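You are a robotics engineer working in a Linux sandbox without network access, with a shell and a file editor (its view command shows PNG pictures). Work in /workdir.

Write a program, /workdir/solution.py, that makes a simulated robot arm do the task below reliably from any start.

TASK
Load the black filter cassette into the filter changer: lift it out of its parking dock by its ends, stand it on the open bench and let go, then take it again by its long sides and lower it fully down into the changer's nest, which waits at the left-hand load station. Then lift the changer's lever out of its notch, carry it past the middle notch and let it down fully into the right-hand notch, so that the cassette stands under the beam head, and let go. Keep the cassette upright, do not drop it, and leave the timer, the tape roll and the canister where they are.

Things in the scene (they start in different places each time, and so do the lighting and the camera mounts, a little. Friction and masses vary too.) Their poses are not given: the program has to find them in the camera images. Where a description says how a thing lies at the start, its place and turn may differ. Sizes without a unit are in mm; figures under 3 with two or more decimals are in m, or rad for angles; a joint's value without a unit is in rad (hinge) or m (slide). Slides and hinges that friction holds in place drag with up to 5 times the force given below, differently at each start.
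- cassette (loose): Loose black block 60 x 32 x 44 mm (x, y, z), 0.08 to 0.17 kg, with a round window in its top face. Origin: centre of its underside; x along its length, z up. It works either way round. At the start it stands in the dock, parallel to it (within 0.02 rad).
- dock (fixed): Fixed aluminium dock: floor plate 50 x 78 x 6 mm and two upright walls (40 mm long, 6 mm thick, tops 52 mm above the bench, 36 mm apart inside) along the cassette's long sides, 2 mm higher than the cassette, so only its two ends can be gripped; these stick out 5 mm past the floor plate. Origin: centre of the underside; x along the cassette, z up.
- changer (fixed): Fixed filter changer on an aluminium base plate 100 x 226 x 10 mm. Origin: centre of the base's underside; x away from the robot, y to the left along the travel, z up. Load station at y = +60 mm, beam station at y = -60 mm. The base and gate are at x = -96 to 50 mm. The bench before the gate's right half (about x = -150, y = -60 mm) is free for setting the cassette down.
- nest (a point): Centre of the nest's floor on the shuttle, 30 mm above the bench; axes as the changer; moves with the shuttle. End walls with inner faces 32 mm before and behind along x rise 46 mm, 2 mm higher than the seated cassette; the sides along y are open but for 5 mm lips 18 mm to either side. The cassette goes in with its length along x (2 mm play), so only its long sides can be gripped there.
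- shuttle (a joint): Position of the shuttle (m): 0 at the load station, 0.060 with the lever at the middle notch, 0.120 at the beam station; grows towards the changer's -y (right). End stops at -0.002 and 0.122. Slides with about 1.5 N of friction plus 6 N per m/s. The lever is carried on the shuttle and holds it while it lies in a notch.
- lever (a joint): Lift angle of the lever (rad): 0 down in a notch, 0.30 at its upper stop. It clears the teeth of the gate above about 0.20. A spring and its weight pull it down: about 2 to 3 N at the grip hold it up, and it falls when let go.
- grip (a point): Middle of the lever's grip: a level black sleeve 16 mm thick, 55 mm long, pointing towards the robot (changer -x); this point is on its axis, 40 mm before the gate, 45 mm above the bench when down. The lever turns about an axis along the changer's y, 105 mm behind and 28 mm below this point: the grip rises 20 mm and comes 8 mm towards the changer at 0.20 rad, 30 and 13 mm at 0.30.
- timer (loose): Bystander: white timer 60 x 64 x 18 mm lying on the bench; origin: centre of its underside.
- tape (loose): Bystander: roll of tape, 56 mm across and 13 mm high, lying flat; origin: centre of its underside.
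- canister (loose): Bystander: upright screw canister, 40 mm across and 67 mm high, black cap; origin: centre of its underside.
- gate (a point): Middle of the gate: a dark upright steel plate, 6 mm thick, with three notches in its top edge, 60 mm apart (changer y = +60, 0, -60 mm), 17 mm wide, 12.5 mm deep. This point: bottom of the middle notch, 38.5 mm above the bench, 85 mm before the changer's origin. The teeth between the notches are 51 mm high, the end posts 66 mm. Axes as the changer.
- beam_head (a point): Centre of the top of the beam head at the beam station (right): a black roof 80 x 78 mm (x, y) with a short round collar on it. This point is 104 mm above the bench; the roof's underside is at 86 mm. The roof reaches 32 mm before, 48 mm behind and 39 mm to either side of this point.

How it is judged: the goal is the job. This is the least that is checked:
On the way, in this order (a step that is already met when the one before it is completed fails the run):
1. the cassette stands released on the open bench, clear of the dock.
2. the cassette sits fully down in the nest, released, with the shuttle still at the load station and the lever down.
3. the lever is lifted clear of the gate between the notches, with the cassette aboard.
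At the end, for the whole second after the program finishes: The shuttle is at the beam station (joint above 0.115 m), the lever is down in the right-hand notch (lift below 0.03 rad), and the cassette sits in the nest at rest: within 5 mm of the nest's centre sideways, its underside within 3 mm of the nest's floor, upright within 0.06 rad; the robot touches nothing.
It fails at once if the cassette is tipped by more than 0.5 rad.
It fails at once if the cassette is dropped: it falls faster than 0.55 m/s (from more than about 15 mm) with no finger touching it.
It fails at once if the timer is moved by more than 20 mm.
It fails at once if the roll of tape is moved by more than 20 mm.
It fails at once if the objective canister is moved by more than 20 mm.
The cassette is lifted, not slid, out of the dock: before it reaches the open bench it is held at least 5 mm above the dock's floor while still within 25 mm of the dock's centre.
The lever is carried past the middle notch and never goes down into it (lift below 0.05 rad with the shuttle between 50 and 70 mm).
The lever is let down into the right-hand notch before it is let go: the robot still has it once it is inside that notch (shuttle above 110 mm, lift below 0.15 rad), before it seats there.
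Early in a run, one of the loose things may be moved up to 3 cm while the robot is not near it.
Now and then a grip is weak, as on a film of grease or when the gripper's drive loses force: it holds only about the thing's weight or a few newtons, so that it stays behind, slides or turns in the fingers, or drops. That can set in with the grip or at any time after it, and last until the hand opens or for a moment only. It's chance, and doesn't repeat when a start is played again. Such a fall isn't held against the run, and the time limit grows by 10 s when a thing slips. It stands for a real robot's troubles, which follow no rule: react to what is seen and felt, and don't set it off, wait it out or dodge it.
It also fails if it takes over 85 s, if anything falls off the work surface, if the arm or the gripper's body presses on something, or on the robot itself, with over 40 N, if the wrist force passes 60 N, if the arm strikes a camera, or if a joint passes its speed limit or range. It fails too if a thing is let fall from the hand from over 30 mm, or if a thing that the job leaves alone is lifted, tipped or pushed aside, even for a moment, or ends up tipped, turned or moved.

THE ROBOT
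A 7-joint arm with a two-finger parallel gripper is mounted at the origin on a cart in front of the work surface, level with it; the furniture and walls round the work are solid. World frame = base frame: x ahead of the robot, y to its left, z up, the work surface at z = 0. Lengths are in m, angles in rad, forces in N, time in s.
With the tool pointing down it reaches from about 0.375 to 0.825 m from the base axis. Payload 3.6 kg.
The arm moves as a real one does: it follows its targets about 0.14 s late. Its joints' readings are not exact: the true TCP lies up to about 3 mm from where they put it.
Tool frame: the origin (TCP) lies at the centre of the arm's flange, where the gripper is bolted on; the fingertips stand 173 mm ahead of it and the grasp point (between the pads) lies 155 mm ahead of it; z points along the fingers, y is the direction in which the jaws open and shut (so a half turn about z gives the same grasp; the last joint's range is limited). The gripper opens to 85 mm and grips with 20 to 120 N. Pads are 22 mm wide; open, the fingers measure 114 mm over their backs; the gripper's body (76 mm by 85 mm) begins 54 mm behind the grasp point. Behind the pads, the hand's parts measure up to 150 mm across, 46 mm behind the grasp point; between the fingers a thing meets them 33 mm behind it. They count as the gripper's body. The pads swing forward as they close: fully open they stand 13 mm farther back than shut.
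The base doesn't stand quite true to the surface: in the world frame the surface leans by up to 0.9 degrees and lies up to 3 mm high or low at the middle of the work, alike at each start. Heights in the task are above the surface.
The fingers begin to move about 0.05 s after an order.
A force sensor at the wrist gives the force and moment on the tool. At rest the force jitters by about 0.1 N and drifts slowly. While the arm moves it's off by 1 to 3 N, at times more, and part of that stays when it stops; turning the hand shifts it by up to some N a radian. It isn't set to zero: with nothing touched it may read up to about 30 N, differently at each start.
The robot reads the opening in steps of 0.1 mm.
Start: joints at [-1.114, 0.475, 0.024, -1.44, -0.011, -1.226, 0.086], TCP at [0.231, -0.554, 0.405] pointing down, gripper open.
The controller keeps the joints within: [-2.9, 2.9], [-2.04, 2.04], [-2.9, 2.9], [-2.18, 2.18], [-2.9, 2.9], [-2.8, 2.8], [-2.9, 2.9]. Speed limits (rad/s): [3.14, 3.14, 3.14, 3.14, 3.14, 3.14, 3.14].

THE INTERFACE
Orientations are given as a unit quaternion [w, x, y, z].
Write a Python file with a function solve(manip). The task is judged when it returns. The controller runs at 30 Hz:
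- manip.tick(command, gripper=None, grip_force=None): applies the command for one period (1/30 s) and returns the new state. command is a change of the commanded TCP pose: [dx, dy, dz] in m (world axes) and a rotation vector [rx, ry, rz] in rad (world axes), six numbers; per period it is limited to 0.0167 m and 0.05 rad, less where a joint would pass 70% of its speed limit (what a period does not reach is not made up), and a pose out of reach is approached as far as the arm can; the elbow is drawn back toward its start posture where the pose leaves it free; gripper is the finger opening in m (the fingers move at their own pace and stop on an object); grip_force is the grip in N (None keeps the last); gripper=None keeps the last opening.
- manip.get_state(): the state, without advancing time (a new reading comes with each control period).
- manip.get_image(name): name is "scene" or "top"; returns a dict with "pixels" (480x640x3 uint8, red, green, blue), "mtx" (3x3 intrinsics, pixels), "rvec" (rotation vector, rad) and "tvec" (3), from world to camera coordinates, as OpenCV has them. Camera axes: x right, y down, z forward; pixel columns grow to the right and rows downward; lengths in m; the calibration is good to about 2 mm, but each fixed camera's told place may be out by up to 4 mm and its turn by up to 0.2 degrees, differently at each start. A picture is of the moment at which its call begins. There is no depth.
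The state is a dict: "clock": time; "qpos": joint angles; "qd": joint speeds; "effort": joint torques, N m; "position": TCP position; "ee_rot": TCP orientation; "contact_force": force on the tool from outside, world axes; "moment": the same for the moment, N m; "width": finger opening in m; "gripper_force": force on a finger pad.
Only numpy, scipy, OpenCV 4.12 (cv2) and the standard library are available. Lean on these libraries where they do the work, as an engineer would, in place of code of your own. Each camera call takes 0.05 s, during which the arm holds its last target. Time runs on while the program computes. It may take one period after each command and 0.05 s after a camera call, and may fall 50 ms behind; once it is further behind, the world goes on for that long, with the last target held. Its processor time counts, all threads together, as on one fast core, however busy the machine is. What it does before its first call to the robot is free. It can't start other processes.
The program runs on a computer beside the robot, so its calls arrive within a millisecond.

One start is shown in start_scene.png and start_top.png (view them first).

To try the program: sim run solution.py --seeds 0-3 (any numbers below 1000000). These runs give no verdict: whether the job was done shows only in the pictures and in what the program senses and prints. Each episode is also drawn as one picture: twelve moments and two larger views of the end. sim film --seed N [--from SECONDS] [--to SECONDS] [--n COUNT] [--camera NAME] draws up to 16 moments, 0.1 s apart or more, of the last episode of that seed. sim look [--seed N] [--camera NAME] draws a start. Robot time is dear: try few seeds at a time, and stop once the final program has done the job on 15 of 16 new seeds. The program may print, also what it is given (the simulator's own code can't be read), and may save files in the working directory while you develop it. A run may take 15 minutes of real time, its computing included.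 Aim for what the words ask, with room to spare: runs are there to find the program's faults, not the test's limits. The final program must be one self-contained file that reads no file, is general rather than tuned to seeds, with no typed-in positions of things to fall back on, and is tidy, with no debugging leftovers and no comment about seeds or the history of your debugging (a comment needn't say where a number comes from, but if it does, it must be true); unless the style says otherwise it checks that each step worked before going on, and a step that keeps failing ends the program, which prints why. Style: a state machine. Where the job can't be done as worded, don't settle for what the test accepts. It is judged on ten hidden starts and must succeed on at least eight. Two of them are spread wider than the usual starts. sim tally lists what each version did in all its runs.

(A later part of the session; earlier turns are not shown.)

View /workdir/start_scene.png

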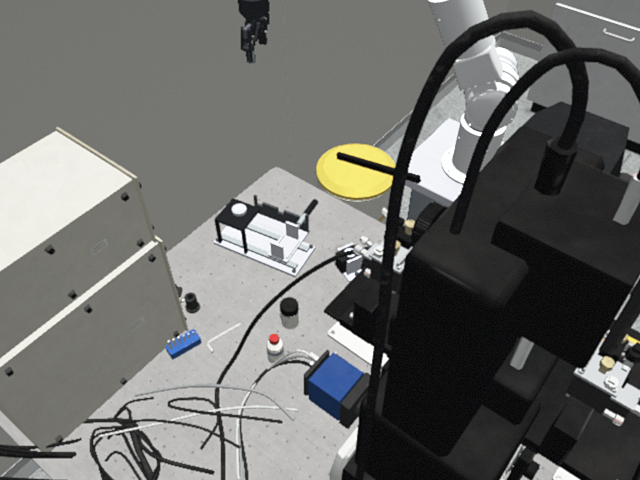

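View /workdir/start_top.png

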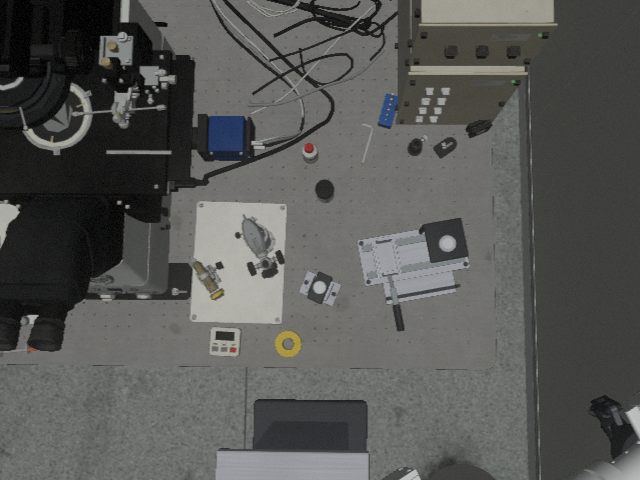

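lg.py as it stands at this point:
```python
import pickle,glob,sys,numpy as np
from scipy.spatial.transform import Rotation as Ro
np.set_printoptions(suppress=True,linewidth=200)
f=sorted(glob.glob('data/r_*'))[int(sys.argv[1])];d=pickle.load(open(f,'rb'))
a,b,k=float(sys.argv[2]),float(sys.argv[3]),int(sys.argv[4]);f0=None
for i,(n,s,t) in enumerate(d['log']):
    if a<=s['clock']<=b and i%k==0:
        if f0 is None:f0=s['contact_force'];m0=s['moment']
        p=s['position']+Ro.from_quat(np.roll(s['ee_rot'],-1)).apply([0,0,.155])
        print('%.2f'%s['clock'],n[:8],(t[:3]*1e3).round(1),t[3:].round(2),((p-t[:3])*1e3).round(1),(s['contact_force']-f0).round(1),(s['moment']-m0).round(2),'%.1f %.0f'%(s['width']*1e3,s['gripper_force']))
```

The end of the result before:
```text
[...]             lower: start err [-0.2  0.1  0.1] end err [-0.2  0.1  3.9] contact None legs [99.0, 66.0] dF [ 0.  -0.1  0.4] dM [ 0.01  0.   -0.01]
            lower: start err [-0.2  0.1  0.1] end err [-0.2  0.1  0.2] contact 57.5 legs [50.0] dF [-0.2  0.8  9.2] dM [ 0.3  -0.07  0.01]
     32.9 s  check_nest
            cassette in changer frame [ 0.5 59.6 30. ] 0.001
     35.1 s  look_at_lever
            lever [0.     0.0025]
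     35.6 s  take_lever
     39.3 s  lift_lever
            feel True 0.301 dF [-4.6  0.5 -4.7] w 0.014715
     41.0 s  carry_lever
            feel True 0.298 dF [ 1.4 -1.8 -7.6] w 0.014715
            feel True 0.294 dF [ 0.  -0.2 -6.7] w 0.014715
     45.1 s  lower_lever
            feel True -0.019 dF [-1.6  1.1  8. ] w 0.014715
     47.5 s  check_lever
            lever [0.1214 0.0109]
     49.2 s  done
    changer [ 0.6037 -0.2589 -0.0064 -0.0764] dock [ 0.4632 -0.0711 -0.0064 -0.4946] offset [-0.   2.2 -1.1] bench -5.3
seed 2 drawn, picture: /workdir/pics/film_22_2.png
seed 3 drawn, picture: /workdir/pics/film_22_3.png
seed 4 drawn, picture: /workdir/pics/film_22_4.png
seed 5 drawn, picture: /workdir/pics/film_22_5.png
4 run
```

```bash
cd /workdir; for i in -4 -3 -2 -1; do python3 lg.py $i 10.6 12.1 2 | cut -c1-150; echo; done;  python3 lg.py -4 26.6 27.8 2; sim film --seed 2 --from 10.5 --to 13 --n 8 --camera scene
```

```text
10.60 take_cas [524.7 -83.2  30.9] [0.82 0.  ] [-0.4  0.   0.6] [0. 0. 0.] [0. 0. 0.] 84.0 0
10.67 take_cas [524.7 -83.2  30.9] [0.82 0.  ] [-0.7  0.   0.1] [-0.1  0.1  0.3] [ 0.  0. -0.] 84.0 0
10.73 take_cas [524.7 -83.2  30.9] [0.82 0.  ] [-1.   0.  -0.2] [ 0.  -0.1  0.2] [-0.01 -0.   -0.01] 78.4 0
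10.80 take_cas [524.7 -83.2  30.9] [0.82 0.  ] [-1.3 -0.  -0.3] [ 0.5 -0.2  0.6] [-0.06 -0.09  0.  ] 69.4 0
10.87 take_cas [524.7 -83.2  30.9] [0.82 0.  ] [-1.7 -0.  -0.5] [0.7 0.2 2.8] [ 0.22  0.12 -0.  ] 59.9 4
10.93 take_cas [524.7 -83.2  30.9] [0.82 0.  ] [-1.   0.1 -0.2] [2.4 1.1 2.4] [ 0.08 -0.08 -0.01] 59.3 57
11.00 take_cas [524.7 -83.2  30.9] [0.82 0.  ] [-1.1  0.1 -0.2] [0.1 0.5 3.4] [ 0.05  0.06 -0.01] 59.3 58
11.07 take_cas [524.7 -83.2  30.9] [0.82 0.  ] [-1.1  0.1 -0.2] [-0.1  0.7  3.1] [ 0.03  0.04 -0.01] 59.3 57
11.13 stand_on [524.7 -83.2  33.5] [0.82 0.  ] [-1.1  0.1 -2.8] [-0.4  0.6  1.5] [-0.02  0.03 -0.01] 59.3 57
11.20 stand_on [524.7 -83.2  40.6] [0.82 0.  ] [-1.1  0.1 -9.6] [-0.1  0.3 -1.2] [ 0.01 -0.   -0.01] 59.3 57
11.27 stand_on [524.7 -83.2  50.9] [0.82 0.  ] [ -1.9   0.3 -18.2] [-0.2  0.3 -2.1] [ 0.01  0.01 -0.  ] 59.3 57
11.33 stand_on [524.7 -83.2  63.3] [0.82 0.  ] [ -2.1   0.2 -23.9] [-0.8 -0.2 -2.5] [-0.01  0.   -0.  ] 59.3 57
11.40 stand_on [524.7 -83.2  76.6] [0.82 0.  ] [ -1.4   0.1 -26.8] [-0.1  0.8 -1.7] [-0.01 -0.02 -0.  ] 59.3 57
11.47 stand_on [524.7 -83.2  89.6] [0.82 0.  ] [ -1.    0.  -27.8] [ 0.4  0.2 -1.7] [-0.   -0.01 -0.  ] 59.3 57
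11.53 stand_on [524.7 -83.2 101.1] [0.82 0.  ] [ -0.7  -0.  -26.5] [-0.1  1.  -1.7] [-0.   -0.01 -0.  ] 59.3 57
11.60 stand_on [524.7 -83.2 110. ] [0.82 0.  ] [ -0.5  -0.1 -23. ] [-0.4  0.3 -1.4] [ 0. -0. -0.] 59.3 57
11.67 stand_on [524.7 -83.2 115. ] [0.82 0.  ] [ -0.3  -0.1 -17.1] [ 0.6  0.6 -0.7] [-0.01 -0.01  0.  ] 59.3 57
11.73 stand_on [524.5 -83.5 115.7] [0.82 0.  ] [ 0.   0.3 -9.5] [ 0.   0.7 -0.4] [-0.   -0.01 -0.  ] 59.3 57
11.80 stand_on [523.1 -86.4 115.7] [0.83 0.  ] [ 1.4  3.1 -4.6] [ 0.4  0.3 -0.2] [ 0.02 -0.02  0.  ] 59.3 57
11.87 stand_on [520.4 -91.8 115.7] [0.85 0.  ] [ 3.3  7.9 -2.4] [-0.4  0.4 -0.7] [ 0.04  0.02 -0.  ] 59.3 57
11.93 stand_on [516.7 -99.4 115.7] [0.87 0.  ] [ 6.8 12.9 -0.9] [-0.3  0.8 -0.3] [ 0.07 -0.01  0.  ] 59.3 57
12.00 stand_on [ 511.9 -108.9  115.7] [0.9 0. ] [ 9.8 16.8  0.3] [ 1.1 -0.  -0.3] [ 0.04 -0.06  0.  ] 59.3 57
12.07 stand_on [ 506.4 -120.   115.7] [0.93 0.  ] [11.2 19.9  0.5] [ 0.2  0.9 -1.2] [ 0.03 -0.01 -0.01] 59.3 57

10.64 take_cas [ 516.2 -118.    35.5] [0.81 0.  ] [-0.1  0.   5.9] [0. 0. 0.] [0. 0. 0.] 84.0 0
10.71 take_cas [ 516.2 -118.    32.5] [0.81 0.  ] [-0.1  0.   5.9] [0.8 0.2 0.3] [-0.  0. -0.] 84.0 0
10.78 take_cas [ 516.2 -118.    31. ] [0.81 0.  ] [-0.1  0.   4.4] [ 0.2  0.3 -0.2] [-0.  0. -0.] 84.0 0
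10.84 take_cas [ 516.2 -118.    31. ] [0.81 0.  ] [-0.3  0.   1.9] [ 0.4  0.5 -0.3] [-0.  0.  0.] 84.0 0
10.91 take_cas [ 516.2 -118.    31. ] [0.81 0.  ] [-0.3  0.   0.7] [0.5 0.1 0.5] [-0. -0. -0.] 84.0 0
10.97 take_cas [ 516.2 -118.    31. ] [0.81 0.  ] [-0.6  0.1  0.1] [0.6 0.1 0.4] [-0.  0.  0.] 84.0 0
11.04 take_cas [ 516.2 -118.    31. ] [0.81 0.  ] [-0.8  0.1 -0.1] [0.3 0.2 0.5] [0.   0.01 0.  ] 78.4 0
11.11 take_cas [ 516.2 -118.    31. ] [0.81 0.  ] [-1.2  0.1 -0.3] [0.4 0.1 0.5] [0. 0. 0.] 69.4 0
11.18 take_cas [ 516.2 -118.    31. ] [0.81 0.  ] [-1.7  0.2 -0.4] [-2.4  0.7  5.7] [-0.52 -0.36  0.01] 59.9 5
11.24 take_cas [ 516.2 -118.    31. ] [0.81 0.  ] [-1.   0.1 -0.2] [2.6 0.5 5.1] [-0.08 -0.32 -0.01] 59.3 58
11.31 take_cas [ 516.2 -118.    31. ] [0.81 0.  ] [-1.1  0.1 -0.2] [0.6 0.4 4.2] [-0.04 -0.    0.  ] 59.3 57
11.38 take_cas [ 516.2 -118.    31. ] [0.81 0.  ] [-1.1  0.1 -0.2] [0.1 0.5 3.9] [-0.04  0.03  0.  ] 59.3 57
11.44 stand_on [ 516.2 -118.    33.7] [0.81 0.  ] [-1.1  0.1 -2.8] [0.1 0.1 2.1] [-0.07  0.03 -0.  ] 59.3 57
11.51 stand_on [ 516.2 -118.    40.7] [0.81 0.  ] [-1.1  0.2 -9.7] [ 0.3  0.3 -1.3] [-0.01 -0.01 -0.  ] 59.3 57
11.57 stand_on [ 516.2 -118.    51.1] [0.81 0.  ] [ -2.1   0.5 -18.3] [-0.2  0.6 -2.3] [0.01 0.03 0.  ] 59.3 57
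11.64 stand_on [ 516.2 -118.    63.5] [0.81 0.  ] [ -2.3   0.4 -24. ] [ 0.7 -0.3 -2. ] [-0.    0.02  0.  ] 59.3 57
11.71 stand_on [ 516.2 -118.    76.8] [0.81 0.  ] [ -1.4   0.2 -26.9] [ 0.5  0.8 -0.8] [-0.01 -0.02  0.  ] 59.3 57
11.78 stand_on [ 516.2 -118.    89.8] [0.81 0.  ] [ -1.    0.1 -27.8] [ 0.1 -0.2 -1.5] [-0.  0.  0.] 59.3 57
11.84 stand_on [ 516.2 -118.   101.3] [0.81 0.  ] [ -0.8   0.1 -26.6] [ 0.6  0.9 -1.8] [-0. -0. -0.] 59.3 57
11.91 stand_on [ 516.2 -118.   110.2] [0.81 0.  ] [ -0.6   0.  -23.1] [ 1.3 -0.2 -0.4] [-0. -0.  0.] 59.3 57
11.97 stand_on [ 516.2 -118.   115.2] [0.81 0.  ] [ -0.4   0.  -17.2] [ 0.4  0.5 -1.1] [-0.01 -0.   -0.  ] 59.3 57
12.04 stand_on [ 516.1 -118.4  115.9] [0.81 0.  ] [-0.2  0.4 -9.5] [ 0.4  0.2 -0.4] [-0.    0.01  0.  ] 59.3 57

10.64 take_cas [462.9 -70.7  32.2] [1.07 0.  ] [-0.1 -0.   5.9] [0. 0. 0.] [0. 0. 0.] 84.0 0
10.71 take_cas [462.9 -70.7  30.7] [1.07 0.  ] [-0.1 -0.   4.4] [-0.1 -0.2  0.4] [-0.   -0.01 -0.  ] 84.0 0
10.78 take_cas [462.9 -70.7  30.7] [1.07 0.  ] [-0.3 -0.   1.9] [ 0.1 -0.5 -0.1] [-0.    0.02 -0.  ] 84.0 0
10.84 take_cas [462.9 -70.7  30.7] [1.07 0.  ] [-0.5 -0.   0.6] [-0.1 -0.3  0.2] [ 0.01  0.01 -0.01] 84.0 0
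10.91 take_cas [462.9 -70.7  30.7] [1.07 0.  ] [-0.9  0.   0.1] [-0.4 -0.5  0.2] [ 0.  0. -0.] 84.0 0
10.97 take_cas [462.9 -70.7  30.7] [1.07 0.  ] [-1.3  0.  -0.2] [ 0.1 -0.2  0.3] [ 0.   -0.   -0.01] 78.4 0
11.04 take_cas [462.9 -70.7  30.7] [1.07 0.  ] [-1.8  0.1 -0.5] [ 0.  -0.3  0.8] [ 0.   -0.01 -0.  ] 69.4 0
11.11 take_cas [462.9 -70.7  30.7] [1.07 0.  ] [-2.   0.  -0.5] [1.7 0.5 6.2] [ 0.28  0.16 -0.02] 59.9 7
11.18 take_cas [462.9 -70.7  30.7] [1.07 0.  ] [-1.3 -0.  -0.1] [ 0.1 -1.1 -0.7] [-0.14  0.01  0.02] 59.3 57
11.24 take_cas [462.9 -70.7  30.7] [1.07 0.  ] [-1.3 -0.  -0.2] [ 0.1 -0.3  2.4] [-0.05  0.01  0.01] 59.3 57
11.31 take_cas [462.9 -70.7  30.7] [1.07 0.  ] [-1.3 -0.  -0.2] [ 0.1 -0.6  0.8] [-0.07  0.01 -0.01] 59.3 57
11.38 stand_on [462.9 -70.7  33.2] [1.07 0.  ] [-1.2 -0.  -2.6] [-0.3 -0.6  0.3] [-0.05 -0.   -0.01] 59.3 57
11.44 stand_on [462.9 -70.7  39.8] [1.07 0.  ] [-1.2  0.  -8.9] [ 0.2 -0.5 -1.4] [-0.01 -0.02  0.  ] 59.3 57
11.51 stand_on [462.9 -70.7  49.4] [1.07 0.  ] [ -1.5   0.2 -16.6] [-0.1 -0.2 -2.9] [ 0.02 -0.01  0.  ] 59.3 57
11.57 stand_on [462.9 -70.7  60.7] [1.07 0.  ] [ -1.7   0.1 -21.6] [ 0.3 -0.3 -2.2] [ 0.01 -0.01 -0.  ] 59.3 57
11.64 stand_on [462.9 -70.7  72.6] [1.07 0.  ] [ -1.3  -0.1 -24.1] [ 0.  -0.8 -1. ] [-0.09  0.04  0.01] 59.3 57
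11.71 stand_on [462.9 -70.7  83.9] [1.07 0.  ] [ -1.2  -0.2 -24.6] [-0.3 -1.6 -1.2] [-0.1   0.04  0.02] 59.3 57
11.78 stand_on [462.9 -70.7  93.5] [1.07 0.  ] [ -1.4  -0.2 -22.8] [-0.5 -1.4 -1.3] [-0.08  0.03  0.02] 59.3 57
11.84 stand_on [462.9 -70.7 100.1] [1.07 0.  ] [ -1.3  -0.1 -18.7] [ 0.4 -1.  -0.4] [ 0.   -0.02 -0.  ] 59.3 57
11.91 stand_on [462.9 -70.7 102.6] [1.07 0.  ] [ -0.7   0.  -12.3] [ 0.2 -1.2 -0.7] [ 0.02 -0.03 -0.  ] 59.3 57
11.97 stand_on [462.7 -72.3 102.6] [1.07 0.  ] [ 0.1  1.5 -6.1] [ 0.5 -0.2 -0.3] [ 0.01 -0.02 -0.  ] 59.3 57
12.04 stand_on [462.2 -76.6 102.6] [1.08 0.  ] [ 0.4  5.4 -3. ] [ 0.  -0.1 -1.1] [ 0.02 -0.03  0.  ] 59.3 57

10.66 take_cas [508.3 -47.   48.5] [-1.73  0.  ] [0.  0.1 6. ] [0. 0. 0.] [0. 0. 0.] 84.0 0
10.72 take_cas [508.3 -47.   45.5] [-1.73  0.  ] [0.  0.1 6. ] [-0.3  0.2  0.4] [-0.   -0.01  0.01] 84.0 0
10.79 take_cas [508.3 -47.   42.5] [-1.73  0.  ] [-0.   0.1  6. ] [-0.7 -0.6  0.5] [ 0.01 -0.    0.  ] 84.0 0
10.86 take_cas [508.3 -47.   39.5] [-1.73  0.  ] [-0.   0.1  5.9] [-0.8 -0.5  0.9] [ 0.01 -0.    0.01] 84.0 0
10.93 take_cas [508.3 -47.   36.5] [-1.73  0.  ] [-0.   0.1  5.9] [-0.4 -0.7  0.9] [ 0.01 -0.01  0.01] 84.0 0
10.99 take_cas [508.3 -47.   33.5] [-1.73  0.  ] [-0.   0.1  5.9] [-0.1 -0.6  0.5] [ 0.01 -0.01  0.01] 84.0 0
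11.06 take_cas [508.3 -47.   30.5] [-1.73  0.  ] [-0.   0.1  5.9] [-0.6 -0.4  0.7] [ 0.   -0.01  0.01] 84.0 0
11.12 take_cas [508.3 -47.   30.5] [-1.73  0.  ] [-0.1  0.1  3. ] [-0.6 -0.2  0.6] [ 0.01 -0.    0.01] 84.0 0
11.19 take_cas [508.3 -47.   30.5] [-1.73  0.  ] [-0.2  0.1  1.1] [-0.6 -0.4  0.5] [ 0.01 -0.    0.01] 84.0 0
11.26 take_cas [508.3 -47.   30.5] [-1.73  0.  ] [-0.1  0.1  0.4] [-0.5 -0.3  0.6] [ 0.01 -0.01  0.01] 84.0 0
11.32 take_cas [508.3 -47.   30.5] [-1.73  0.  ] [-0.   0.1  0.1] [-0.6 -0.4  0.6] [ 0.   -0.01  0.  ] 82.6 0
11.39 take_cas [508.3 -47.   30.5] [-1.73  0.  ] [-0.1  0.1 -0.1] [-0.8 -0.5  0.6] [ 0.01 -0.01  0.01] 74.0 0
11.46 take_cas [508.3 -47.   30.5] [-1.73  0.  ] [-0.5  0.2 -0.4] [-0.8 -0.1  0.7] [0.02 0.02 0.01] 64.7 0
11.53 take_cas [508.3 -47.   30.5] [-1.73  0.  ] [ 0.  -0.  -0.2] [ 3.7  1.2 20. ] [ 0.42  0.48 -0.02] 59.4 58
11.59 take_cas [508.3 -47.   30.5] [-1.73  0.  ] [ 0.1 -0.  -0.2] [ 0.7  1.3 21.8] [ 0.34  0.17 -0.04] 59.4 58
11.66 take_cas [508.3 -47.   30.5] [-1.73  0.  ] [ 0.  -0.  -0.2] [ 0.3  1.4 20.1] [ 0.36  0.02 -0.03] 59.4 58
11.72 stand_on [508.3 -47.   31.2] [-1.73  0.  ] [ 0.1 -0.  -0.9] [-0.3  1.1 21.8] [ 0.31 -0.   -0.05] 59.4 58
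11.79 stand_on [508.3 -47.   35.8] [-1.73  0.  ] [ 0.1 -0.  -5.5] [-0.3  0.7 13.6] [ 0.18 -0.03 -0.02] 59.4 57
11.86 stand_on [508.3 -47.   44.1] [-1.73  0.  ] [  0.    0.  -13.3] [ 1.9 -0.8 -3.4] [-0.01 -0.25  0.01] 59.3 55
11.93 stand_on [508.3 -47.   31.4] [-1.73  0.  ] [-1.5  0.2  2.6] [-0.7 -0.5  1.9] [0.01 0.02 0.01] 59.3 55
11.99 stand_on [508.3 -47.   36. ] [-1.73  0.  ] [-1.8  0.4 -2.6] [-0.9  0.  -2.2] [0.05 0.   0.  ] 59.3 55
12.06 stand_on [508.3 -47.   44.2] [-1.73  0.  ] [ -1.    0.1 -10.8] [-0.6 -0.4 -3.2] [ 0.02 -0.02  0.01] 59.3 55

26.62 load_nes [ 438.9 -269.   126.1] [-0.18  0.  ] [-9.6 -3.2 -2.8] [0. 0. 0.] [0. 0. 0.] 31.5 38
26.68 load_nes [ 447.4 -265.4  126.1] [-0.18  0.  ] [-15.5  -6.2  -0.9] [ 0.7 -0.1 -0.5] [-0. -0. -0.] 31.5 38
26.75 load_nes [ 457.9 -260.8  126.1] [-0.18  0.  ] [-20.6 -10.2   1.2] [ 0.8 -0.5 -0.4] [-0.01 -0.01 -0.  ] 31.5 38
26.82 load_nes [ 470.1 -255.5  126.1] [-0.18  0.  ] [-24.9 -13.7   1.8] [-0.9 -2.  -0.7] [-0.12  0.09 -0.  ] 31.5 38
26.88 load_nes [ 483.6 -249.6  126.1] [-0.18  0.  ] [-26.5 -13.4   1.5] [-0.3  0.3  0.5] [ 0.02 -0.02 -0.  ] 31.5 38
26.95 load_nes [ 498.  -243.3  126.1] [-0.18  0.  ] [-28.  -13.2   1.2] [ 0.1 -0.3 -0.3] [ 0.01 -0.01  0.  ] 31.5 38
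27.02 load_nes [ 513.1 -236.8  126.1] [-0.18  0.  ] [-29.3 -13.1   1.1] [ 0.4 -0.2 -0.6] [-0.   -0.01  0.  ] 31.5 38
27.08 load_nes [ 528.3 -230.2  126.1] [-0.18  0.  ] [-29.9 -12.9   1.1] [ 0.5  0.1 -0.8] [-0.   -0.03 -0.  ] 31.5 38
27.15 load_nes [ 543.3 -223.6  126.1] [-0.17  0.  ] [-29.8 -12.3   1. ] [-0.5  1.2 -0.6] [-0.01 -0.03 -0.01] 31.5 38
27.22 load_nes [ 557.7 -217.3  126.1] [-0.17  0.  ] [-28.8 -11.    1. ] [ 1.1  0.8 -0.2] [ 0.   -0.03 -0.  ] 31.5 38
27.28 load_nes [ 571.2 -211.5  126.1] [-0.17  0.  ] [-26.8  -9.    1. ] [ 0.   1.6 -0.7] [ 0.1  -0.07 -0.  ] 31.5 38
27.35 load_nes [ 583.4 -206.1  126.1] [-0.17  0.  ] [-24.2  -8.5   0.9] [ 1.6  0.2 -0.4] [ 0.   -0.03 -0.  ] 31.5 38
27.42 load_nes [ 593.9 -201.6  126.1] [-0.17  0.  ] [-21.3  -7.2   0.9] [ 0.2  0.2 -1.4] [ 0.03 -0.05 -0.01] 31.5 38
27.48 load_nes [ 602.4 -197.9  126.1] [-0.17  0.  ] [-17.8  -5.5   0.8] [ 1.  -0.6 -1.1] [ 0.03 -0.06 -0.01] 31.5 38
27.55 load_nes [ 608.4 -195.3  126.1] [-0.17  0.  ] [-13.6  -3.4   0.8] [ 0.9  0.4 -0.1] [ 0.03 -0.07  0.01] 31.5 38
27.62 load_nes [ 611.5 -193.9  126.1] [-0.17  0.  ] [-8.6 -1.   0.7] [ 0.6 -0.7 -0.8] [ 0.04 -0.09 -0.  ] 31.5 38
27.68 load_nes [ 612.  -193.7  126.1] [-0.17  0.  ] [-3.7  1.1  0.6] [ 1.  -0.3 -0.2] [ 0.04 -0.1  -0.01] 31.5 38
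27.75 load_nes [ 612.  -193.7  126.1] [-0.17  0.  ] [-1.1  1.8  0.4] [ 0.9 -0.1 -0.4] [ 0.03 -0.08 -0.  ] 31.5 38
picture: /workdir/pics/part_0_2.png
```

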